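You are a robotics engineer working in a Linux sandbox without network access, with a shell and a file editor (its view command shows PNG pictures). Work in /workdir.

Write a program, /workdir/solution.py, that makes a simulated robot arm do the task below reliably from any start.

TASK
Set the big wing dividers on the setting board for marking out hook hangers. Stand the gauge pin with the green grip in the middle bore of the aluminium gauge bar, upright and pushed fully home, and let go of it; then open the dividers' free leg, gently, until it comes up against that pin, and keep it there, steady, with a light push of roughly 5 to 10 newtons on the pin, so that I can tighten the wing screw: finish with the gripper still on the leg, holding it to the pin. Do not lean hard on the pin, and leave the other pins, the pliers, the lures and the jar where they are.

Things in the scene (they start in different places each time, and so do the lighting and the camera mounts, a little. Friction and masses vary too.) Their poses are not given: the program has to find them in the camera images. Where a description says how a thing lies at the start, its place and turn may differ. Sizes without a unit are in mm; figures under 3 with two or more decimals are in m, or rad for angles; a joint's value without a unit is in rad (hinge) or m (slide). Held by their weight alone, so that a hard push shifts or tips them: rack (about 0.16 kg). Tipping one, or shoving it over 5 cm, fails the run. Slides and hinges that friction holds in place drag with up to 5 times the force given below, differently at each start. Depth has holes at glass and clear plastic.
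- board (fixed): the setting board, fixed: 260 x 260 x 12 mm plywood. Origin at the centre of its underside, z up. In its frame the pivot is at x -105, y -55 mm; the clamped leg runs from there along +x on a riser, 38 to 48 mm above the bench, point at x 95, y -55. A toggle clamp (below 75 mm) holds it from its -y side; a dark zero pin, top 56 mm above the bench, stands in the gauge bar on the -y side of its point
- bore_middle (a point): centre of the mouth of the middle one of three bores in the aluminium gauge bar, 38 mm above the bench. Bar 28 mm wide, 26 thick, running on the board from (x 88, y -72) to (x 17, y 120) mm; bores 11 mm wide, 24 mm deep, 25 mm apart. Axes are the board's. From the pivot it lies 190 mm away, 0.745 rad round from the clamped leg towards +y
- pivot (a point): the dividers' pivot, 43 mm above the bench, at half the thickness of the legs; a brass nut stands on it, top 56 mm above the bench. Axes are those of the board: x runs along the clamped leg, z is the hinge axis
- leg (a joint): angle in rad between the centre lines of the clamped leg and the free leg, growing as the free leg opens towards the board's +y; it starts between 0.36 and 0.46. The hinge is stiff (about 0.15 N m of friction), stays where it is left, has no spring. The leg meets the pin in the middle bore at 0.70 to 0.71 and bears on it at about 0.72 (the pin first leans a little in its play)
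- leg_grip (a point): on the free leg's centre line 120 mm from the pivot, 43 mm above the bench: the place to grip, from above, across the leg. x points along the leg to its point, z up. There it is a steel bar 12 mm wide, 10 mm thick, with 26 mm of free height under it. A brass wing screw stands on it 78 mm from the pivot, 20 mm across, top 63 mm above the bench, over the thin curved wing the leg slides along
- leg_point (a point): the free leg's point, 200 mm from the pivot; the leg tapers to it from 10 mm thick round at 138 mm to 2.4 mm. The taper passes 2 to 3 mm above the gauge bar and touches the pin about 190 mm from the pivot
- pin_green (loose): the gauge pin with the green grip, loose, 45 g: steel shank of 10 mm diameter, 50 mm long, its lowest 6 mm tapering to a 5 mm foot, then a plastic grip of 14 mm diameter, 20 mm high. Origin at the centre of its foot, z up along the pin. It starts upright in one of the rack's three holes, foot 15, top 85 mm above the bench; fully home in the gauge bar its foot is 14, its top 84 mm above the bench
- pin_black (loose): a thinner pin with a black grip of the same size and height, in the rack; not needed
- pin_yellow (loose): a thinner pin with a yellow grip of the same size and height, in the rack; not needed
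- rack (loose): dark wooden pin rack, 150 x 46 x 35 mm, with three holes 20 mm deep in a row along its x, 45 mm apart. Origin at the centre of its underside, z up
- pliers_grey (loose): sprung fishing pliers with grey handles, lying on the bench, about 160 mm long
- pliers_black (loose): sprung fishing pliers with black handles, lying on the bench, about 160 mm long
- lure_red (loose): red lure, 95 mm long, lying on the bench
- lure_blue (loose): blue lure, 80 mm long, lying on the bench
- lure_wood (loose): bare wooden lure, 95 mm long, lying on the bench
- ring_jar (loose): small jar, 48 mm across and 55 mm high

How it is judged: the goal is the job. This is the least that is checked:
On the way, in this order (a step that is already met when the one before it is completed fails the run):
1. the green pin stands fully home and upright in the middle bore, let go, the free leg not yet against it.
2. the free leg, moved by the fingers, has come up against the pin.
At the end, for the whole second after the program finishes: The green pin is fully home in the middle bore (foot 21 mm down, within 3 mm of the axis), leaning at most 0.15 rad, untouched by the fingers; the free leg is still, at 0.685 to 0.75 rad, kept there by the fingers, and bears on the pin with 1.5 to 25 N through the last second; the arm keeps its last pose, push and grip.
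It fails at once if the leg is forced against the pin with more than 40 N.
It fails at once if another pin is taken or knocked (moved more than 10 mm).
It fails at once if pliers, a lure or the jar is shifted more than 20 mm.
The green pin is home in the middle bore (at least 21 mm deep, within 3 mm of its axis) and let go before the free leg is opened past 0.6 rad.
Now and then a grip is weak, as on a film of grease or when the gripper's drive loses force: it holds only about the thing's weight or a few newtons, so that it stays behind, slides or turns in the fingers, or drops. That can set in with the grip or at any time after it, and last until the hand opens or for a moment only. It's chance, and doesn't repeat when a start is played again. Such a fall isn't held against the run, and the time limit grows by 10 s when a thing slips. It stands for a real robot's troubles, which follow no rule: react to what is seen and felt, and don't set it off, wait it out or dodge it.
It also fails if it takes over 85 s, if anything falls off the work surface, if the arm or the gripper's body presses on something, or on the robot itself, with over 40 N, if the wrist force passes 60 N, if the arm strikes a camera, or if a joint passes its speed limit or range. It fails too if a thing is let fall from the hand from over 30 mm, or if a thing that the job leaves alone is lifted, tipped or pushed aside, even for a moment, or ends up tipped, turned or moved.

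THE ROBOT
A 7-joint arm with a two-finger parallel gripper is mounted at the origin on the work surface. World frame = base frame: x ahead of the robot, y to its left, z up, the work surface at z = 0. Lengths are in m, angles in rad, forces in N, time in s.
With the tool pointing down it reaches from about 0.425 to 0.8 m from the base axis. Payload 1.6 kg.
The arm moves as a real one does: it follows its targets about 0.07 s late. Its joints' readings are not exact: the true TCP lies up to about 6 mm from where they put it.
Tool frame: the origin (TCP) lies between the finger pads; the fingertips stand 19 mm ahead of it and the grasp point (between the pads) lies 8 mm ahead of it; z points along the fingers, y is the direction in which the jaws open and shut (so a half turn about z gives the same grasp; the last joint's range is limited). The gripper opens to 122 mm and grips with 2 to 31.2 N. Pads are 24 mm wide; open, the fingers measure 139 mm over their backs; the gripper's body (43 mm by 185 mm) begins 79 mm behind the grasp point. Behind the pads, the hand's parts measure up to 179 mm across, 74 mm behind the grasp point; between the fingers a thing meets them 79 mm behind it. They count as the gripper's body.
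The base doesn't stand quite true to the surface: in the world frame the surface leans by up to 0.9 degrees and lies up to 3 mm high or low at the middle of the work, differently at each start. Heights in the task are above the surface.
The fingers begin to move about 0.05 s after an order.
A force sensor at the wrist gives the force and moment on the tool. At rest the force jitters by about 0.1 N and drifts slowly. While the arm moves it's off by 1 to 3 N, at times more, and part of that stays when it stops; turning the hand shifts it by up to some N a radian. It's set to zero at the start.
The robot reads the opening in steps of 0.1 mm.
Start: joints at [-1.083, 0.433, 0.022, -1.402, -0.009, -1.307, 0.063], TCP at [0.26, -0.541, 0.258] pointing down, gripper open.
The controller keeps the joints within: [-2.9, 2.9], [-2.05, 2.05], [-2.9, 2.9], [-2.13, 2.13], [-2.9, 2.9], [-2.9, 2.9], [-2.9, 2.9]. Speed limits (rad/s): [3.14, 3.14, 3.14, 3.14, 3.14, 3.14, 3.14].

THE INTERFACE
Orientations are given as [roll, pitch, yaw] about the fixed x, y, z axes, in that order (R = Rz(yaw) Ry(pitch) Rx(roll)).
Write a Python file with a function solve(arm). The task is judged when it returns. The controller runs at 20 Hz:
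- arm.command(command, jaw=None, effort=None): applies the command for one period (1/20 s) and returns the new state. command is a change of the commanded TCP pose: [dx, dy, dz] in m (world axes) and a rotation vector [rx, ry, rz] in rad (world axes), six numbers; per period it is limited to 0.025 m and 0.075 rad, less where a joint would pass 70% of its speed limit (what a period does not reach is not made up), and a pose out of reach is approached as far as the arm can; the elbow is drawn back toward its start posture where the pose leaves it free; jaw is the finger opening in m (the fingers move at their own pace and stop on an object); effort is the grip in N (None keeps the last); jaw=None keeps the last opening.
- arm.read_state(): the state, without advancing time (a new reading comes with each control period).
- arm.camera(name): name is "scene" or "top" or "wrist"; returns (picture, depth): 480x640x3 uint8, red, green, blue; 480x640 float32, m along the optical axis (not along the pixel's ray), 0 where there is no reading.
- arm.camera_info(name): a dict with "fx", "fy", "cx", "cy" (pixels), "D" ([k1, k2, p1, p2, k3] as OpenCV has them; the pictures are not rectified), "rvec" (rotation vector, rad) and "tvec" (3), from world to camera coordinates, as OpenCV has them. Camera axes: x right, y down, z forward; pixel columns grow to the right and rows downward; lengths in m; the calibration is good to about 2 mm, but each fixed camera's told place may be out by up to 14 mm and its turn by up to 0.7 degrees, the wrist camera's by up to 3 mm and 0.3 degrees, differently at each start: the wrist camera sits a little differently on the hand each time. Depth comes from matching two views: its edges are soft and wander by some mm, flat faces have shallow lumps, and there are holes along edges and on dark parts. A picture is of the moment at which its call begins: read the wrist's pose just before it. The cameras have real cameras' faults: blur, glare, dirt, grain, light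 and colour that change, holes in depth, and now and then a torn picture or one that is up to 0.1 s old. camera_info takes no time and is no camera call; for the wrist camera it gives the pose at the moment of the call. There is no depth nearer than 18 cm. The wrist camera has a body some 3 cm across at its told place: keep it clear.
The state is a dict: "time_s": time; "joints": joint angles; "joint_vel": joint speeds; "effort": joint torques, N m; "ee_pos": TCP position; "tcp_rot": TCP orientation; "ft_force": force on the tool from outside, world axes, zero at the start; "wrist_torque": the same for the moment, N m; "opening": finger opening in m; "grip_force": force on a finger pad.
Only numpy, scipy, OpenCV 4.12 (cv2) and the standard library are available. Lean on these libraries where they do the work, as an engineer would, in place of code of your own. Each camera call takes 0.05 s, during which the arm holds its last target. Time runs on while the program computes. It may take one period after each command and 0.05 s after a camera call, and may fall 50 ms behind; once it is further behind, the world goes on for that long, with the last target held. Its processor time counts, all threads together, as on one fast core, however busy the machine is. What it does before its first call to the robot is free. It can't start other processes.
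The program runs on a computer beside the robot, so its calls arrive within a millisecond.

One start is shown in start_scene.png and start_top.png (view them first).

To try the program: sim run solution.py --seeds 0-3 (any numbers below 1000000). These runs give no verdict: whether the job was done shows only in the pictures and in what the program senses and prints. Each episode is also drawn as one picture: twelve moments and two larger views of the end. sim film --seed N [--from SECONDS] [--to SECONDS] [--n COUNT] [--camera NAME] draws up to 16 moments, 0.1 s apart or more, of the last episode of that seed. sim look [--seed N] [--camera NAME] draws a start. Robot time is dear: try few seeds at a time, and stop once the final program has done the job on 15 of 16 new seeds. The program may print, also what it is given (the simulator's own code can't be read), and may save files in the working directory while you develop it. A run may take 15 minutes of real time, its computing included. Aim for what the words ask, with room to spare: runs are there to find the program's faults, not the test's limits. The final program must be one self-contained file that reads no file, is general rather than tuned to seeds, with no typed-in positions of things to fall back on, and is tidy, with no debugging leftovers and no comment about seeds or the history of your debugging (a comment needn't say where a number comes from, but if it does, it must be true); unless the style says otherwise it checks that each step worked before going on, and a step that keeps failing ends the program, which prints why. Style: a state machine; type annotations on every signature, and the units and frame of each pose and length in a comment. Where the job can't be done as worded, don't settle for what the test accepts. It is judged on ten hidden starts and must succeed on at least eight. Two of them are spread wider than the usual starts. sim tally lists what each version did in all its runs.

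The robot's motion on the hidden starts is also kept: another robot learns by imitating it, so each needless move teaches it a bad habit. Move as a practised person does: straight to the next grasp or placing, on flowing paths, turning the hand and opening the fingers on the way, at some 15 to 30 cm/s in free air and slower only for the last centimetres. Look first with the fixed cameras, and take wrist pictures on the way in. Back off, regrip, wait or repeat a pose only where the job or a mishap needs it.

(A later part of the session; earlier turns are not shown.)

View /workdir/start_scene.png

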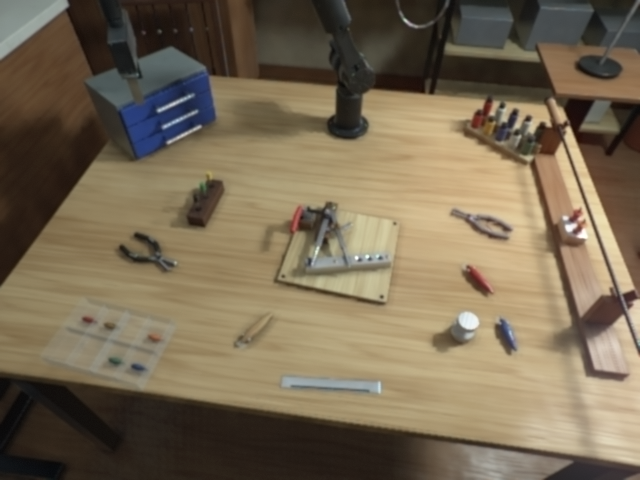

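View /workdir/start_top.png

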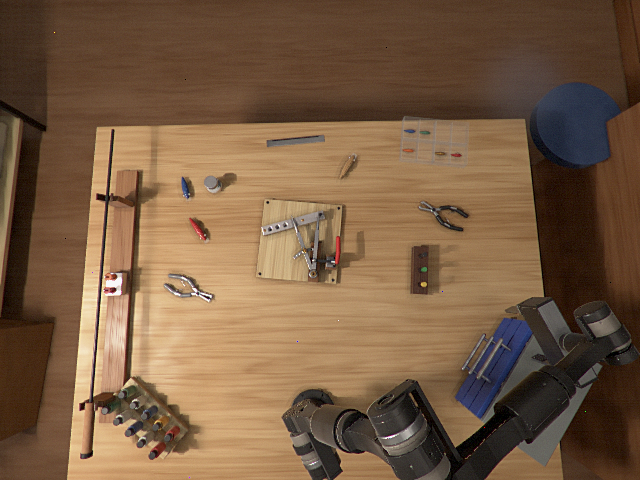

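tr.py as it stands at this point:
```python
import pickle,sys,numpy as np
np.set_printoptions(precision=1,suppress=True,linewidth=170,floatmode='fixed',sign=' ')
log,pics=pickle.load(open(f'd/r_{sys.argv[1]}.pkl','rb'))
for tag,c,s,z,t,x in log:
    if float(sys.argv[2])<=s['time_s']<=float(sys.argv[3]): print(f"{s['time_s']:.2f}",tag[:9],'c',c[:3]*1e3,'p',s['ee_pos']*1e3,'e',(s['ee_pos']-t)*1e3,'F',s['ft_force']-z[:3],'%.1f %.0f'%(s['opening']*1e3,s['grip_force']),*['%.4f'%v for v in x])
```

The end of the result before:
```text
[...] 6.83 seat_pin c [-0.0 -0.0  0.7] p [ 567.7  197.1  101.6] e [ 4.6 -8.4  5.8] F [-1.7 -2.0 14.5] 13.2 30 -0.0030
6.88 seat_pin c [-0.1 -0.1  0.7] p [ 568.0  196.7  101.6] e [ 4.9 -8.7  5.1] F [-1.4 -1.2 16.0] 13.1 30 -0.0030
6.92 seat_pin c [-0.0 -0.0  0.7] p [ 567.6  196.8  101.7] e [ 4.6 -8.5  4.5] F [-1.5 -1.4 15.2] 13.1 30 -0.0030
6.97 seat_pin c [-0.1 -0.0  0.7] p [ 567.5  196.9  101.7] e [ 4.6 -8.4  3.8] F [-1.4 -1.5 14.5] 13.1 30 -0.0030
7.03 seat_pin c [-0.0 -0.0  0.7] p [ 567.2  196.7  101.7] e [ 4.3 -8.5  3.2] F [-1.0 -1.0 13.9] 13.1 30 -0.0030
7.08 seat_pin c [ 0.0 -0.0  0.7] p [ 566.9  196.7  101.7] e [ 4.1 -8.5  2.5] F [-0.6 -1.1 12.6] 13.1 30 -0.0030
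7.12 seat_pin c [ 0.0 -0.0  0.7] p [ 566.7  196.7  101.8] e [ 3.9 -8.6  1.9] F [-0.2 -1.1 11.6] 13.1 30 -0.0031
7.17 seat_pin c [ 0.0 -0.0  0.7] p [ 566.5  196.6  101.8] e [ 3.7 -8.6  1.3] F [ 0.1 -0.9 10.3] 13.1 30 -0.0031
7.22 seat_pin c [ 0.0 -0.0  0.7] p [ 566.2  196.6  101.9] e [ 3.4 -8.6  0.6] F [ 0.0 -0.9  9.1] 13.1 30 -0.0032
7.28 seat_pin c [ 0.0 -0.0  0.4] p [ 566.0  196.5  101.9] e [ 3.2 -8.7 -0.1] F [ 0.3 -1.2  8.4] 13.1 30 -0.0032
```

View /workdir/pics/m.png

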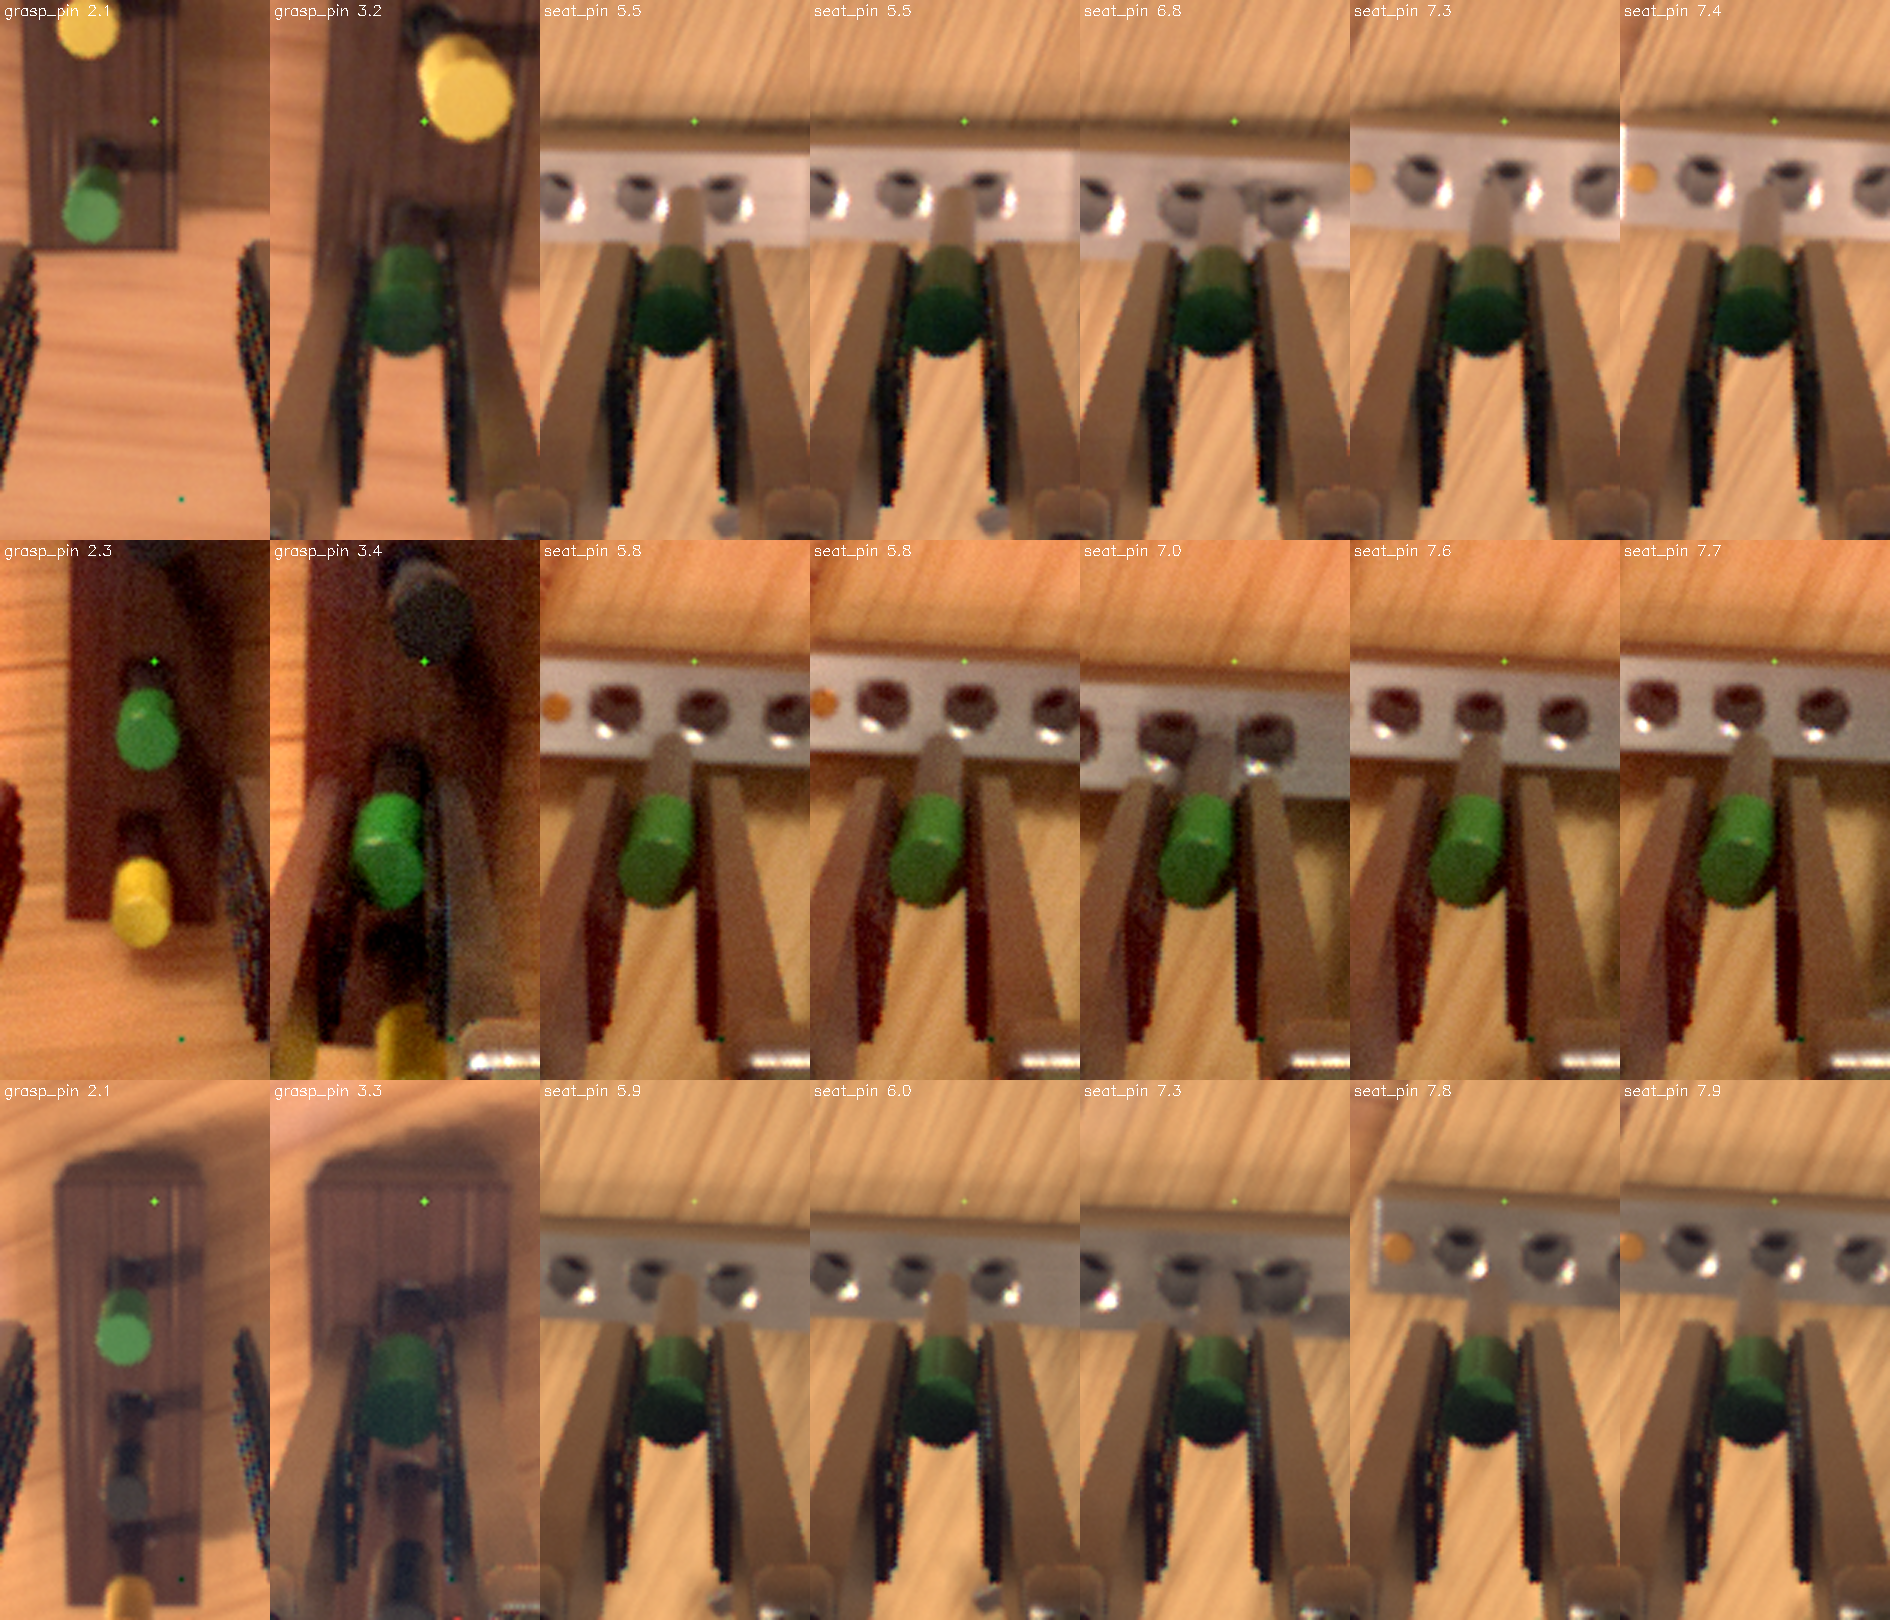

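```bash
cd /workdir; cat > idn.py <<'E'
import pickle,glob,numpy as np,cv2,sys
from scipy import signal,optimize
np.set_printoptions(precision=3,suppress=True,linewidth=170)
def load(f):
    o=pickle.load(open(f,'rb'));log=o[0]
    if '/p_' in f: C=np.array([l[0] for l in log]);S=[l[1] for l in log]
    else:
        log=[l for l in log]; S=[l[2] for l in log];C=np.cumsum([l[1][:3] for l in log],0)
        n=next(i for i,l in enumerate(log) if l[0]=='seat_pin' and l[5][0]>-.01);C=C[:n];S=S[:n]
    C=C-C[0]+[.26,-.541,.258]
    t=np.array([s['time_s'] for s in S]);P=np.array([s['ee_pos'] for s in S]);J=np.array([s['joints'] for s in S])
    cyl=lambda X:np.c_[np.hypot(X[:,0],X[:,1]),.6*np.arctan2(X[:,1],X[:,0]),X[:,2]]
    return t,cyl(C),cyl(P),J
ims=[]
for f in sorted(glob.glob('d/p_*'))+sorted(glob.glob('d/r_*'))[:3]:
    t,C,P,J=load(f);tt=np.arange(0,t[-1]+.1,.01);im=np.full((300,1800,3),255,'u1')
    for y in range(0,300,50): cv2.line(im,(0,y),(1800,y),(200,200,200) if y!=150 else (0,0,0))
    for x in range(0,1800,150): cv2.line(im,(x,0),(x,300),(200,200,200))
    for a,col in enumerate([(0,0,255),(0,150,0),(255,0,0)]):
        u=C[np.clip(np.searchsorted(t-.05,tt,'right')-1,0,None),a]-C[0,a]
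        def sim(p):
            w,z,k,d,o=p;ud=np.interp(tt-d,tt,np.convolve(u,np.ones(5)/5)[:len(u)])
            b,aa=signal.bilinear([-k,0,0],[1,2*z*w,w*w],100)
            return np.interp(t,tt,ud+signal.lfilter(b,aa,ud))+o+C[0,a]
        r=min([optimize.least_squares(lambda p:sim(p)-P[:,a],[w,.2,.5,.06,0],bounds=([3,0,-2,0,-1],[40,2,2,.3,1])) for w in(8,12,20)],key=lambda r:r.cost)
        e=P[:,a]-sim([10,1,0,.075,0]);print(f,a,r.x,'rms %.2f -> %.2f'%(e.std()*1e3,r.fun.std()*1e3))
        cv2.polylines(im,[np.c_[t*150,150-e*1e4].astype('i4')],0,col,2)
        cv2.polylines(im,[np.c_[t[1:]*150,150-np.diff(C[:,a])*5e3].astype('i4')],0,col,1)
    ims.append(im)
cv2.imwrite('pics/m.png',np.vstack(ims))
E
python3 idn.py; python3 tr.py 35848 10.2 18.4
```

View /workdir/pics/m.png

```text
10.20 seat_pin c [-0.0 -0.0 -2.0] p [ 635.8  212.4   88.0] e [ 0.3 -1.3 -2.7] F [-0.8  1.0  0.5] 13.1 30 0.0099
10.25 seat_pin c [-0.0 -0.0 -2.0] p [ 635.5  212.3   85.5] e [ 0.1 -1.4 -3.2] F [-0.6  0.5 -0.1] 13.1 30 0.0120
10.30 seat_pin c [-0.0 -0.0 -2.0] p [ 635.1  212.5   83.0] e [-0.3 -1.2 -3.6] F [ 0.6 -0.7 -0.6] 13.1 30 0.0146
10.35 seat_pin c [-0.0 -0.0 -1.4] p [ 634.8  213.2   81.0] e [-0.6 -0.6 -3.7] F [ 0.0 -0.5 -0.5] 13.2 30 0.0170
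10.40 seat_pin c [-0.0 -0.0 -0.9] p [ 634.8  213.4   79.4] e [-0.6 -0.3 -3.8] F [ 0.5 -0.5 -0.8] 13.2 30 0.0191
10.45 seat_pin c [-0.0 -0.0 -0.6] p [ 634.7  213.3   78.4] e [-0.6 -0.4 -4.0] F [ 0.1 -0.3 -0.0] 13.2 30 0.0206
10.50 seat_pin c [-0.0 -0.0 -0.6] p [ 634.7  213.0   77.7] e [-0.6 -0.7 -4.1] F [ 0.3 -0.1 -0.7] 13.2 30 0.0216
10.55 seat_pin c [-0.0 -0.0 -0.6] p [ 634.7  212.8   77.1] e [-0.6 -0.9 -4.1] F [ 0.0 -0.1 -0.8] 13.2 30 0.0223
10.60 seat_pin c [-0.0 -0.0 -0.6] p [ 634.7  212.7   76.5] e [-0.6 -1.0 -4.0] F [ 0.5  0.1 -0.6] 13.2 30 0.0229
10.65 seat_pin c [-0.0 -0.0 -0.6] p [ 634.7  212.8   76.0] e [-0.6 -0.9 -3.9] F [ 0.3 -0.0 -0.7] 13.2 30 0.0235
10.70 seat_pin c [-0.0 -0.0 -0.6] p [ 634.6  212.8   75.5] e [-0.6 -0.9 -3.9] F [ 0.2 -0.1 -0.3] 13.2 30 0.0240
10.75 seat_pin c [-0.0 -0.0 -0.6] p [ 634.7  212.8   74.9] e [-0.6 -0.9 -3.8] F [ 0.4  0.2 -0.7] 13.2 30 0.0246
10.80 seat_pin c [-0.0 -0.0 -0.6] p [ 634.7  212.8   74.7] e [-0.5 -0.9 -3.5] F [-0.0  0.3  0.7] 13.2 30 0.0251
10.85 seat_pin c [-0.0 -0.0 -0.6] p [ 634.8  212.9   74.6] e [-0.5 -0.8 -2.9] F [-0.6  0.3  2.6] 13.2 30 0.0254
10.90 seat_pin c [-0.0 -0.0 -0.5] p [ 634.9  212.9   74.6] e [-0.4 -0.8 -2.4] F [-0.6  0.0  4.0] 13.1 30 0.0254
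10.95 seat_pin c [-0.0 -0.0 -0.4] p [ 634.9  213.0   74.6] e [-0.3 -0.7 -1.9] F [-0.6  0.1  5.2] 13.1 30 0.0254
11.00 seat_pin c [-0.0 -0.0 -0.3] p [ 634.9  213.1   74.5] e [-0.3 -0.6 -1.5] F [-0.7 -0.4  5.9] 13.1 30 0.0255
11.05 seat_pin c [-0.0 -0.0 -0.2] p [ 634.9  213.1   74.5] e [-0.3 -0.6 -1.2] F [-0.7 -0.1  6.4] 13.1 30 0.0255
11.10 seat_pin c [-0.0 -0.0 -0.2] p [ 634.9  213.1   74.5] e [-0.3 -0.6 -1.0] F [-0.7 -0.2  6.8] 13.1 30 0.0255
11.20 reach_leg c [ 0.0  0.0  0.0] p [ 634.9  213.1   74.5] e [-0.3 -0.6 -0.9] F [-0.6 -0.1  6.8] 13.1 30
11.25 reach_leg c [ 0.0  0.0  0.0] p [ 634.6  213.4   72.9] e [-0.6 -0.3 -2.4] F [ 0.9  0.4  0.2] 17.4 0
11.30 reach_leg c [ 0.0  0.0  0.0] p [ 632.5  213.3   70.1] e [-2.6 -0.4 -5.2] F [-1.4  0.6 -1.2] 25.1 0
11.35 reach_leg c [-0.2 -0.4  1.3] p [ 630.9  212.9   69.7] e [-4.3 -0.8 -5.7] F [-0.7  0.6 -0.8] 29.6 0
11.40 reach_leg c [-1.0 -1.2  2.4] p [ 630.8  212.8   70.2] e [-3.9 -0.5 -5.7] F [-0.3 -0.3 -0.5] 31.2 0
11.45 reach_leg c [-2.2 -2.1  3.4] p [ 632.0  213.1   69.0] e [-1.0  1.1 -8.3] F [ 1.2  0.4 -1.7] 31.7 0
11.50 reach_leg c [-3.7 -3.2  4.8] p [ 628.6  211.1   69.0] e [ -1.7   1.2 -10.9] F [-0.1 -0.0 -2.6] 31.9 0
11.55 reach_leg c [-4.5 -4.3  6.1] p [ 623.8  208.2   72.6] e [ -2.6   1.3 -10.7] F [-1.2 -0.8 -0.6] 32.0 0
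11.60 reach_leg c [-3.6 -6.3  5.9] p [ 620.6  205.6   79.4] e [-1.0  2.7 -8.3] F [-2.3  0.5 -1.1] 32.0 0
11.65 reach_leg c [-1.9 -7.9  4.4] p [ 617.7  201.4   87.3] e [ 0.1  4.6 -4.8] F [-1.6 -0.4  0.1] 32.0 0
11.70 reach_leg c [-0.2 -8.8  2.7] p [ 615.5  194.8   93.9] e [ 0.1  5.5 -1.6] F [-1.8  0.8 -1.4] 32.0 0
11.75 reach_leg c [ 1.0 -9.0  1.3] p [ 614.2  185.3   98.6] e [-0.6  4.2  1.0] F [-0.9 -0.4  0.6] 32.0 0
11.80 reach_leg c [ 2.0 -8.6  0.3] p [ 615.4  174.5  101.3] e [-0.2  1.8  2.3] F [-0.7  0.9  0.3] 32.0 0
11.85 reach_leg c [ 2.4 -8.1 -0.4] p [ 617.8  163.9  102.5] e [ 0.7 -0.4  2.7] F [-1.8 -0.2  1.3] 32.0 0
11.90 reach_leg c [ 2.5 -7.6 -0.7] p [ 620.4  154.2  102.4] e [ 1.0 -2.0  2.5] F [-1.0  0.6  1.4] 32.0 0
11.95 reach_leg c [ 2.4 -7.3 -0.7] p [ 623.0  144.9  102.1] e [ 1.1 -3.0  2.2] F [ 0.2 -0.4 -0.0] 32.0 0
12.00 reach_leg c [ 2.0 -6.2 -1.7] p [ 625.3  135.7  102.5] e [ 0.8 -4.1  2.8] F [ 0.7 -1.1 -1.0] 32.0 0
12.05 reach_leg c [ 1.2 -3.4 -3.8] p [ 627.4  126.8  102.4] e [ 0.7 -5.9  3.9] F [ 0.5 -0.0 -0.6] 32.0 0
12.10 reach_leg c [-0.1  0.9 -4.9] p [ 629.5  118.4  101.1] e [ 1.4 -9.6  5.8] F [ 1.1 -0.1 -1.7] 32.0 0
12.15 reach_leg c [-0.5  2.2 -3.5] p [ 631.7  114.3   98.0] e [  3.4 -13.0   6.9] F [ 0.0 -2.2 -0.9] 32.0 0
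12.20 reach_leg c [-0.7  2.5 -1.7] p [ 632.7  119.4   93.9] e [ 4.5 -7.9  5.4] F [-0.3 -1.0  0.4] 32.0 0
12.30 grasp_leg c [-0.8  1.5 -1.4] p [ 630.7  134.0   89.3] e [ 2.5  6.7  1.6] F [ 0.0 -0.4  0.6] 32.0 0
12.35 grasp_leg c [-0.5 -0.8 -2.6] p [ 628.3  140.1   88.6] e [  0.1  12.8   1.7] F [-0.6  2.1  0.1] 32.0 0
12.40 grasp_leg c [-0.1 -1.8 -4.4] p [ 628.4  142.0   86.2] e [  0.2  14.8   1.8] F [-1.0  1.6  1.6] 32.0 0
12.45 grasp_leg c [-0.1 -2.2 -5.3] p [ 629.9  139.6   81.9] e [  1.8  12.3   1.7] F [ 0.2  1.4  1.0] 32.0 0
12.50 grasp_leg c [-0.4 -1.8 -5.2] p [ 629.2  136.4   76.4] e [ 1.3  9.1  1.2] F [-1.7  1.4  1.8] 32.0 0
12.55 grasp_leg c [-0.3 -1.4 -5.0] p [ 627.7  133.1   70.1] e [-0.1  5.9 -0.1] F [-0.3  1.1  1.5] 32.0 0
12.60 grasp_leg c [-0.1 -0.9 -4.8] p [ 626.7  130.3   64.4] e [-1.1  3.1 -0.8] F [-1.1  1.5  0.7] 32.0 0
12.65 grasp_leg c [ 0.1 -0.5 -4.6] p [ 626.1  128.0   59.3] e [-1.6  0.7 -0.9] F [-0.8  0.9  1.1] 32.0 0
12.70 grasp_leg c [ 0.2 -0.1 -3.7] p [ 626.1  126.1   54.5] e [-1.5 -1.1 -0.7] F [-1.5  0.7  1.7] 32.0 0
12.75 grasp_leg c [ 0.2  0.2 -2.0] p [ 626.5  124.7   50.3] e [-1.1 -2.5 -0.7] F [-1.5 -0.1  0.8] 32.0 0
12.80 grasp_leg c [ 0.2  0.4 -0.3] p [ 626.5  124.3   47.6] e [-1.0 -2.9 -0.9] F [-1.0  0.6 -0.1] 32.0 0
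12.85 grasp_leg c [ 0.2  0.4  0.6] p [ 626.7  125.0   46.7] e [-0.7 -2.3 -1.0] F [-0.9  1.3 -0.1] 32.0 0
12.90 grasp_leg c [ 0.1  0.3  0.5] p [ 627.2  125.5   47.1] e [-0.2 -1.7 -0.6] F [-0.2  1.0  0.6] 32.0 0
12.95 grasp_leg c [ 0.0  0.3  0.3] p [ 627.6  126.0   47.2] e [ 0.1 -1.2 -0.6] F [-0.7  1.1  1.0] 32.0 0
13.00 grasp_leg c [-0.0  0.2  0.2] p [ 627.7  126.6   46.7] e [ 0.2 -0.7 -1.0] F [-0.4 -0.4 -0.4] 32.0 0
13.05 grasp_leg c [-0.0  0.1  0.2] p [ 627.8  126.8   47.1] e [ 0.3 -0.4 -0.6] F [-0.7  0.0  0.2] 27.8 0
13.10 grasp_leg c [-0.0  0.1  0.1] p [ 628.0  127.1   47.1] e [ 0.5 -0.2 -0.6] F [-0.5  0.1  0.0] 19.8 0
13.15 grasp_leg c [ 0.0  0.0  0.0] p [ 628.1  127.1   46.8] e [ 0.6 -0.2 -0.9] F [ 0.6 -1.5 -0.1] 11.9 30
13.20 grasp_leg c [ 0.0 -0.0  0.0] p [ 628.1  127.1   46.9] e [ 0.6 -0.2 -0.8] F [-0.1 -0.1 -1.4] 11.9 30
13.25 grasp_leg c [ 0.0  0.0  0.0] p [ 628.1  127.1   46.9] e [ 0.6 -0.1 -0.8] F [ 0.7 -0.3 -2.0] 11.9 30
13.30 open_leg c [-0.2  0.3 -0.0] p [ 628.0  127.1   46.9] e [ 0.6 -0.1 -0.8] F [ 1.0 -0.2 -2.0] 11.9 30 0.3831 0.4207
13.35 open_leg c [-0.4  0.6 -0.0] p [ 628.0  127.1   46.9] e [ 0.8 -0.4 -0.8] F [ 1.2  0.0 -2.0] 11.9 30 0.3832 0.4592
13.40 open_leg c [-0.6  0.9 -0.0] p [ 628.0  127.1   46.9] e [ 1.2 -1.0 -0.8] F [ 1.2 -0.1 -2.2] 11.9 30 0.3832 0.5189
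13.45 open_leg c [-0.9  1.2 -0.0] p [ 628.0  127.1   46.9] e [ 1.8 -1.9 -0.8] F [ 1.7 -0.2 -1.7] 11.9 30 0.3832 0.6207
13.50 open_leg c [-1.1  1.4 -0.0] p [ 628.0  127.1   46.8] e [ 2.6 -3.1 -0.7] F [ 2.6 -0.1 -0.6] 11.9 30 0.3832 1.1707
13.55 open_leg c [-1.2  1.5  0.0] p [ 627.7  127.5   46.9] e [ 3.4 -4.0 -0.7] F [ 4.1 -0.1 -1.1] 11.9 30 0.3831 2.4863
13.60 open_leg c [-1.1  1.5 -0.0] p [ 626.3  129.5   46.9] e [ 3.1 -3.6 -0.7] F [ 4.1 -0.9 -2.6] 11.9 30 0.3880 4.1135
13.65 open_leg c [-1.2  1.5 -0.1] p [ 624.3  131.9   46.9] e [ 2.3 -2.7 -0.6] F [ 4.6 -0.5 -3.1] 11.9 30 0.4078 4.5731
13.70 open_leg c [-1.2  1.5 -0.1] p [ 622.7  133.9   47.0] e [ 1.9 -2.2 -0.5] F [ 4.0 -0.9 -4.1] 11.9 30 0.4341 4.1261
13.75 open_leg c [-1.2  1.5 -0.1] p [ 621.2  135.6   47.0] e [ 1.6 -2.1 -0.4] F [ 5.3 -1.0 -3.4] 11.9 30 0.4556 3.9592
13.80 open_leg c [-1.2  1.5 -0.1] p [ 619.7  137.4   47.0] e [ 1.3 -1.8 -0.2] F [ 4.7 -1.7 -4.4] 11.9 30 0.4739 4.4878
13.85 open_leg c [-1.3  1.4 -0.2] p [ 618.1  139.1   47.1] e [ 1.0 -1.6 -0.1] F [ 4.9 -0.8 -5.4] 11.9 30 0.4933 4.4673
13.90 open_leg c [-1.3  1.5 -0.2] p [ 616.7  140.5   47.1] e [ 0.9 -1.6  0.1] F [ 4.9 -1.3 -4.6] 11.9 30 0.5124 3.9903
13.95 open_leg c [-1.3  1.4 -0.2] p [ 615.3  141.9   47.1] e [ 0.8 -1.6  0.3] F [ 3.9 -0.9 -4.9] 11.9 30 0.5293 4.1869
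14.00 open_leg c [-1.4  1.4 -0.2] p [ 613.9  143.4   47.1] e [ 0.6 -1.6  0.5] F [ 4.1 -1.7 -4.7] 11.9 30 0.5459 3.5432
14.05 open_leg c [-1.4  1.3 -0.2] p [ 612.4  144.7   47.1] e [ 0.5 -1.6  0.7] F [ 4.1 -2.1 -4.1] 11.9 30 0.5626 4.0398
14.10 open_leg c [-1.4  1.3 -0.1] p [ 611.0  146.0   47.1] e [ 0.5 -1.7  0.9] F [ 4.0 -1.2 -4.5] 11.9 30 0.5791 4.1986
14.15 open_leg c [-1.3  1.2 -0.2] p [ 609.7  147.2   47.2] e [ 0.6 -1.9  1.1] F [ 4.9 -1.3 -4.7] 11.9 30 0.5948 3.7356
14.20 open_leg c [-1.1  1.0 -0.2] p [ 608.5  148.2   47.2] e [ 0.7 -1.9  1.2] F [ 4.4 -1.4 -4.0] 11.9 30 0.6096 4.1663
14.25 open_leg c [-0.9  0.8 -0.1] p [ 607.4  149.2   47.2] e [ 0.6 -2.0  1.4] F [ 3.9 -1.8 -3.7] 11.9 30 0.6233 4.0081
14.30 open_leg c [-0.8  0.7 -0.1] p [ 606.4  149.9   47.2] e [ 0.6 -2.1  1.6] F [ 3.9 -1.3 -4.5] 11.9 30 0.6353 3.9224
14.35 open_leg c [-0.7  0.6 -0.2] p [ 605.7  150.5   47.2] e [ 0.7 -2.2  1.7] F [ 3.8 -1.4 -4.3] 11.9 30 0.6454 3.7470
14.40 open_leg c [-0.6  0.5 -0.2] p [ 604.9  151.1   47.2] e [ 0.6 -2.2  1.9] F [ 3.6 -1.4 -3.6] 11.9 30 0.6532 3.7816
14.45 open_leg c [-0.5  0.4 -0.1] p [ 604.2  151.7   47.2] e [ 0.5 -2.2  2.0] F [ 2.6 -1.1 -3.6] 11.9 30 0.6611 3.7077
14.50 open_leg c [-0.4  0.3 -0.1] p [ 603.6  152.1   47.2] e [ 0.5 -2.2  2.2] F [ 2.6 -1.4 -3.6] 11.9 30 0.6687 3.1653
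14.55 open_leg c [-0.4  0.3 -0.1] p [ 603.3  152.4   47.2] e [ 0.5 -2.2  2.3] F [ 2.6 -2.0 -2.6] 11.9 30 0.6748 3.3242
14.60 open_leg c [-0.3  0.2 -0.1] p [ 602.8  152.7   47.2] e [ 0.4 -2.2  2.4] F [ 2.7 -2.3 -2.2] 11.9 30 0.6788 3.6143
14.65 open_leg c [-0.3  0.2 -0.0] p [ 602.5  153.0   47.2] e [ 0.4 -2.1  2.4] F [ 2.4 -3.1 -1.4] 11.9 30 0.6832 3.7752
14.70 open_leg c [-0.3  0.2 -0.0] p [ 602.2  153.3   47.2] e [ 0.3 -2.1  2.5] F [ 2.4 -3.4 -1.1] 11.9 30 0.6870 3.8555
14.75 open_leg c [-0.3  0.2 -0.0] p [ 601.8  153.5   47.2] e [ 0.3 -2.1  2.5] F [ 2.2 -4.0 -0.8] 11.9 30 0.6905 3.9656
14.80 open_leg c [-0.3  0.2 -0.0] p [ 601.5  153.7   47.2] e [ 0.3 -2.1  2.5] F [ 1.9 -4.4 -0.3] 11.9 30 0.6939 4.0169
14.85 open_leg c [-0.3  0.2 -0.0] p [ 601.4  153.8   47.2] e [ 0.5 -2.1  2.5] F [ 2.0 -4.9  0.3] 11.9 30 0.6968 4.0294
14.90 open_leg c [-0.3  0.1  0.0] p [ 601.3  153.9   47.2] e [ 0.7 -2.2  2.5] F [ 2.3 -5.3  0.0] 11.9 30 0.6981 4.3607
14.95 open_leg c [-0.4  0.1  0.0] p [ 601.2  154.0   47.2] e [ 1.0 -2.3  2.4] F [ 2.5 -5.4 -0.3] 11.9 30 0.6995 4.8626
15.00 open_leg c [-0.3  0.1 -0.0] p [ 601.1  154.0   47.2] e [ 1.3 -2.4  2.4] F [ 3.2 -5.3 -0.3] 11.9 30 0.7004 5.1725
15.05 open_leg c [-0.3  0.2 -0.0] p [ 601.1  154.0   47.2] e [ 1.6 -2.5  2.5] F [ 3.4 -5.1 -0.7] 11.9 30 0.7008 5.6647
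15.10 open_leg c [-0.3  0.2 -0.0] p [ 601.0  154.1   47.2] e [ 1.8 -2.6  2.4] F [ 3.8 -5.5 -0.8] 11.9 30 0.7013 5.9105
15.15 open_leg c [-0.3  0.2 -0.0] p [ 601.0  154.1   47.2] e [ 2.2 -2.8  2.5] F [ 4.1 -5.4 -1.1] 11.9 30 0.7018 6.3934
15.20 open_leg c [-0.3  0.2 -0.0] p [ 601.0  154.1   47.2] e [ 2.5 -2.9  2.5] F [ 4.5 -5.4 -1.4] 11.9 30 0.7021 6.7869
15.25 press_leg c [-0.3  0.1 -0.0] p [ 600.9  154.1   47.2] e [ 2.7 -3.1  2.5] F [ 4.9 -5.2 -1.6] 11.9 30 0.7023 7.1239
15.30 press_leg c [-0.2  0.1 -0.0] p [ 600.9  154.2   47.2] e [ 2.9 -3.2  2.5] F [ 5.0 -5.1 -1.7] 11.9 30 0.7027 7.4227
15.35 press_leg c [-0.2  0.1 -0.0] p [ 600.9  154.2   47.2] e [ 3.2 -3.3  2.6] F [ 5.6 -5.3 -1.6] 11.9 30 0.7033 7.6032
15.40 press_leg c [-0.2  0.1 -0.0] p [ 600.9  154.2   47.3] e [ 3.4 -3.4  2.6] F [ 5.8 -5.3 -1.7] 11.9 30 0.7035 8.0767
15.45 press_leg c [-0.2  0.1 -0.0] p [ 600.8  154.2   47.2] e [ 3.5 -3.5  2.6] F [ 5.8 -5.4 -1.8] 11.9 30 0.7036 8.3157
15.50 press_leg c [-0.2  0.1 -0.0] p [ 600.8  154.2   47.2] e [ 3.7 -3.6  2.6] F [ 6.2 -5.3 -2.0] 11.9 30 0.7041 8.4210
15.55 press_leg c [-0.2  0.1 -0.0] p [ 600.8  154.2   47.2] e [ 3.9 -3.6  2.7] F [ 6.2 -5.3 -2.0] 11.9 30 0.7040 8.6416
15.60 press_leg c [-0.2  0.1 -0.0] p [ 600.7  154.2   47.2] e [ 4.0 -3.7  2.7] F [ 6.3 -5.4 -2.1] 11.9 30 0.7043 8.7685
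15.65 press_leg c [-0.1  0.1 -0.0] p [ 600.7  154.3   47.2] e [ 4.1 -3.8  2.7] F [ 6.5 -5.3 -2.1] 12.0 30 0.7044 8.9416
15.70 press_leg c [-0.1  0.1 -0.0] p [ 600.7  154.3   47.2] e [ 4.2 -3.9  2.7] F [ 6.6 -5.5 -2.2] 12.0 30 0.7045 9.0240
15.75 press_leg c [-0.1  0.1 -0.0] p [ 600.7  154.3   47.2] e [ 4.4 -3.9  2.8] F [ 6.7 -5.2 -2.3] 12.0 30 0.7049 9.2280
15.80 press_leg c [-0.1  0.1 -0.0] p [ 600.7  154.3   47.2] e [ 4.5 -4.0  2.8] F [ 7.0 -5.3 -2.3] 12.0 30 0.7049 9.2565
15.85 press_leg c [-0.1  0.1 -0.0] p [ 600.7  154.3   47.2] e [ 4.6 -4.0  2.9] F [ 7.0 -5.3 -2.0] 12.0 30 0.7048 9.4380
15.90 press_leg c [-0.1  0.1 -0.0] p [ 600.7  154.3   47.2] e [ 4.7 -4.1  2.9] F [ 7.1 -5.3 -2.2] 12.0 30 0.7050 9.4731
15.95 press_leg c [-0.1  0.1 -0.0] p [ 600.7  154.3   47.2] e [ 4.8 -4.1  2.9] F [ 7.2 -5.4 -2.1] 12.0 30 0.7051 9.6226
16.00 press_leg c [-0.1  0.0 -0.0] p [ 600.6  154.3   47.2] e [ 4.9 -4.2  3.0] F [ 7.3 -5.5 -2.2] 12.0 30 0.7052 9.7140
16.05 press_leg c [-0.1  0.0 -0.0] p [ 600.6  154.3   47.2] e [ 5.0 -4.2  3.0] F [ 7.3 -5.4 -2.3] 12.0 30 0.7054 9.8542
16.10 press_leg c [-0.1  0.0 -0.0] p [ 600.6  154.3   47.2] e [ 5.1 -4.3  3.0] F [ 7.4 -5.4 -2.3] 12.0 30 0.7054 9.8521
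16.15 press_leg c [-0.1  0.0 -0.0] p [ 600.6  154.3   47.2] e [ 5.1 -4.3  3.1] F [ 7.6 -5.3 -2.3] 12.0 30 0.7052 9.9934
16.20 press_leg c [-0.1  0.0 -0.0] p [ 600.6  154.3   47.2] e [ 5.2 -4.3  3.1] F [ 7.4 -5.4 -2.4] 12.0 31 0.7056 10.0698
16.25 press_leg c [-0.1  0.0 -0.0] p [ 600.6  154.3   47.2] e [ 5.3 -4.4  3.2] F [ 7.7 -5.4 -2.6] 12.0 31 0.7057 10.0203
16.30 press_leg c [-0.1  0.0 -0.1] p [ 600.6  154.4   47.2] e [ 5.3 -4.4  3.2] F [ 7.8 -5.3 -2.6] 12.0 31 0.7055 10.1802
16.35 press_leg c [-0.1  0.0 -0.1] p [ 600.6  154.3   47.2] e [ 5.4 -4.4  3.3] F [ 7.8 -5.4 -2.7] 12.0 31 0.7058 10.1953
16.40 press_leg c [-0.1  0.0 -0.1] p [ 600.6  154.3   47.3] e [ 5.4 -4.5  3.3] F [ 7.9 -5.4 -2.8] 12.0 31 0.7057 10.2728
16.45 press_leg c [-0.1  0.0 -0.1] p [ 600.6  154.3   47.2] e [ 5.5 -4.5  3.4] F [ 7.9 -5.4 -2.8] 12.0 31 0.7056 10.1638
16.50 press_leg c [-0.1  0.0 -0.1] p [ 600.6  154.3   47.2] e [ 5.6 -4.5  3.4] F [ 7.9 -5.5 -2.9] 12.0 31 0.7058 10.2193
16.55 press_leg c [-0.1  0.0 -0.1] p [ 600.6  154.3   47.2] e [ 5.6 -4.6  3.5] F [ 7.9 -5.4 -3.0] 12.0 31 0.7058 10.2736
16.60 press_leg c [-0.1  0.0 -0.1] p [ 600.6  154.3   47.2] e [ 5.7 -4.6  3.6] F [ 8.1 -5.5 -3.1] 12.0 31 0.7059 10.2682
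16.65 press_leg c [-0.1  0.0 -0.1] p [ 600.5  154.3   47.2] e [ 5.7 -4.6  3.7] F [ 8.2 -5.5 -3.0] 12.0 31 0.7059 10.3824
16.70 press_leg c [-0.0  0.0 -0.1] p [ 600.6  154.3   47.2] e [ 5.8 -4.6  3.8] F [ 8.1 -5.4 -3.1] 12.0 31 0.7060 10.4459
16.75 press_leg c [-0.1  0.0 -0.1] p [ 600.5  154.3   47.2] e [ 5.8 -4.7  3.8] F [ 8.1 -5.4 -3.0] 12.0 31 0.7060 10.3804
16.80 press_leg c [-0.0  0.0 -0.1] p [ 600.5  154.3   47.2] e [ 5.9 -4.7  3.9] F [ 8.3 -5.5 -3.2] 12.1 31 0.7060 10.4249
16.85 press_leg c [-0.0  0.0 -0.1] p [ 600.5  154.4   47.2] e [ 5.9 -4.7  4.0] F [ 8.3 -5.5 -3.3] 12.1 31 0.7061 10.5813
16.90 press_leg c [-0.0  0.0 -0.1] p [ 600.5  154.3   47.2] e [ 5.9 -4.7  4.1] F [ 8.5 -5.5 -3.3] 12.1 31 0.7062 10.5702
16.95 press_leg c [-0.0  0.0 -0.1] p [ 600.5  154.4   47.2] e [ 6.0 -4.7  4.2] F [ 8.3 -5.6 -3.3] 12.1 31 0.7062 10.6912
17.00 press_leg c [-0.0  0.0 -0.1] p [ 600.5  154.4   47.2] e [ 6.0 -4.7  4.3] F [ 8.5 -5.5 -3.3] 12.1 31 0.7063 10.6637
17.05 press_leg c [-0.0  0.0 -0.1] p [ 600.5  154.3   47.3] e [ 6.0 -4.8  4.4] F [ 8.5 -5.5 -3.4] 12.1 31 0.7064 10.7165
17.10 press_leg c [-0.0  0.0 -0.1] p [ 600.5  154.3   47.3] e [ 6.1 -4.8  4.5] F [ 8.5 -5.4 -3.5] 12.1 31 0.7062 10.7760
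17.15 press_leg c [-0.0  0.0 -0.1] p [ 600.5  154.4   47.2] e [ 6.1 -4.8  4.6] F [ 8.7 -5.5 -3.7] 12.1 31 0.7062 10.7612
17.20 after c [ 0.0  0.0  0.0] p [ 600.5  154.4   47.2] e [ 6.1 -4.8  4.7] F [ 8.4 -5.5 -4.1] 12.1 31 0.7064 10.8483
17.25 after c [ 0.0  0.0  0.0] p [ 600.5  154.4   47.2] e [ 6.1 -4.8  4.7] F [ 8.5 -5.5 -4.0] 12.1 31 0.7065 10.5221
17.30 after c [ 0.0  0.0  0.0] p [ 600.5  154.4   47.2] e [ 6.1 -4.8  4.7] F [ 8.6 -5.5 -4.1] 12.1 31 0.7065 10.6175
17.35 after c [ 0.0  0.0  0.0] p [ 600.5  154.3   47.2] e [ 6.1 -4.8  4.7] F [ 8.8 -5.5 -4.4] 12.1 31 0.7065 10.6679
17.40 after c [ 0.0  0.0  0.0] p [ 600.5  154.4   47.3] e [ 6.1 -4.8  4.7] F [ 8.9 -5.5 -4.4] 12.1 31 0.7062 10.7815
17.45 after c [ 0.0  0.0  0.0] p [ 600.5  154.3   47.3] e [ 6.1 -4.8  4.7] F [ 9.0 -5.4 -4.5] 12.1 31 0.7064 10.8692
17.50 after c [ 0.0  0.0  0.0] p [ 600.5  154.3   47.2] e [ 6.1 -4.8  4.7] F [ 9.2 -5.4 -4.8] 12.1 31 0.7064 10.8392
17.55 after c [ 0.0  0.0  0.0] p [ 600.5  154.4   47.3] e [ 6.1 -4.8  4.7] F [ 9.3 -5.4 -5.0] 12.1 31 0.7064 10.9422
17.60 after c [ 0.0  0.0  0.0] p [ 600.5  154.3   47.3] e [ 6.1 -4.8  4.8] F [ 9.4 -5.5 -5.0] 12.1 31 0.7065 10.9617
17.65 after c [ 0.0  0.0  0.0] p [ 600.4  154.3   47.3] e [ 6.1 -4.8  4.7] F [ 9.4 -5.4 -5.2] 12.1 31 0.7065 11.0499
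17.70 after c [ 0.0  0.0  0.0] p [ 600.5  154.4   47.3] e [ 6.1 -4.8  4.8] F [ 9.6 -5.3 -5.4] 12.1 31 0.7066 11.0812
17.75 after c [ 0.0  0.0  0.0] p [ 600.5  154.4   47.3] e [ 6.1 -4.8  4.8] F [ 9.8 -5.4 -5.4] 12.1 31 0.7066 11.1045
17.80 after c [ 0.0  0.0  0.0] p [ 600.5  154.3   47.3] e [ 6.1 -4.8  4.8] F [ 9.7 -5.3 -5.7] 12.1 31 0.7065 11.2699
17.85 after c [ 0.0  0.0  0.0] p [ 600.4  154.4   47.3] e [ 6.1 -4.8  4.8] F [10.0 -5.3 -5.7] 12.1 31 0.7065 11.1382
17.90 after c [ 0.0  0.0  0.0] p [ 600.4  154.4   47.3] e [ 6.0 -4.8  4.8] F [10.0 -5.2 -6.0] 12.1 31 0.7067 11.2497
17.95 after c [ 0.0  0.0  0.0] p [ 600.4  154.3   47.3] e [ 6.0 -4.8  4.8] F [10.1 -5.2 -6.0] 12.1 31 0.7069 11.2912
18.00 after c [ 0.0  0.0  0.0] p [ 600.4  154.4   47.3] e [ 6.0 -4.8  4.8] F [10.2 -5.2 -6.1] 12.1 31 0.7067 11.2869
18.05 after c [ 0.0  0.0  0.0] p [ 600.4  154.4   47.3] e [ 6.0 -4.8  4.8] F [10.3 -5.2 -6.3] 12.1 31 0.7069 11.3573
18.10 after c [ 0.0  0.0  0.0] p [ 600.4  154.4   47.3] e [ 6.0 -4.8  4.8] F [10.5 -5.2 -6.4] 12.1 31 0.7068 11.4248
18.15 after c [ 0.0  0.0  0.0] p [ 600.4  154.4   47.3] e [ 6.0 -4.8  4.8] F [10.4 -5.2 -6.7] 12.1 31 0.7069 11.5193
18.20 after c [ 0.0  0.0  0.0] p [ 600.4  154.4   47.3] e [ 6.0 -4.8  4.8] F [10.6 -5.2 -6.6] 12.1 31 0.7069 11.5379
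18.25 after c [ 0.0  0.0  0.0] p [ 600.4  154.4   47.3] e [ 6.0 -4.8  4.8] F [10.7 -5.3 -6.7] 12.1 31 0.7070 11.5672
Traceback (most recent call last):
  File "/workdir/idn.py", line 26, in <module>
    e=P[:,a]-sim([10,1,0,.075,0]);print(f,a,r.x,'rms %.2f -> %.2f'%(e.std()*1e3,r.fun.std()*1e3))
             ~~~^^^^^^^^^^^^^^^^^
  File "/workdir/idn.py", line 23, in sim
    b,aa=signal.bilinear([-k,0,0],[1,2*z*w,w*w],100)
         ~~~~~~~~~~~~~~~^^^^^^^^^^^^^^^^^^^^^^^^^^^^
AttributeError: 'int' object has no attribute 'coef'
```

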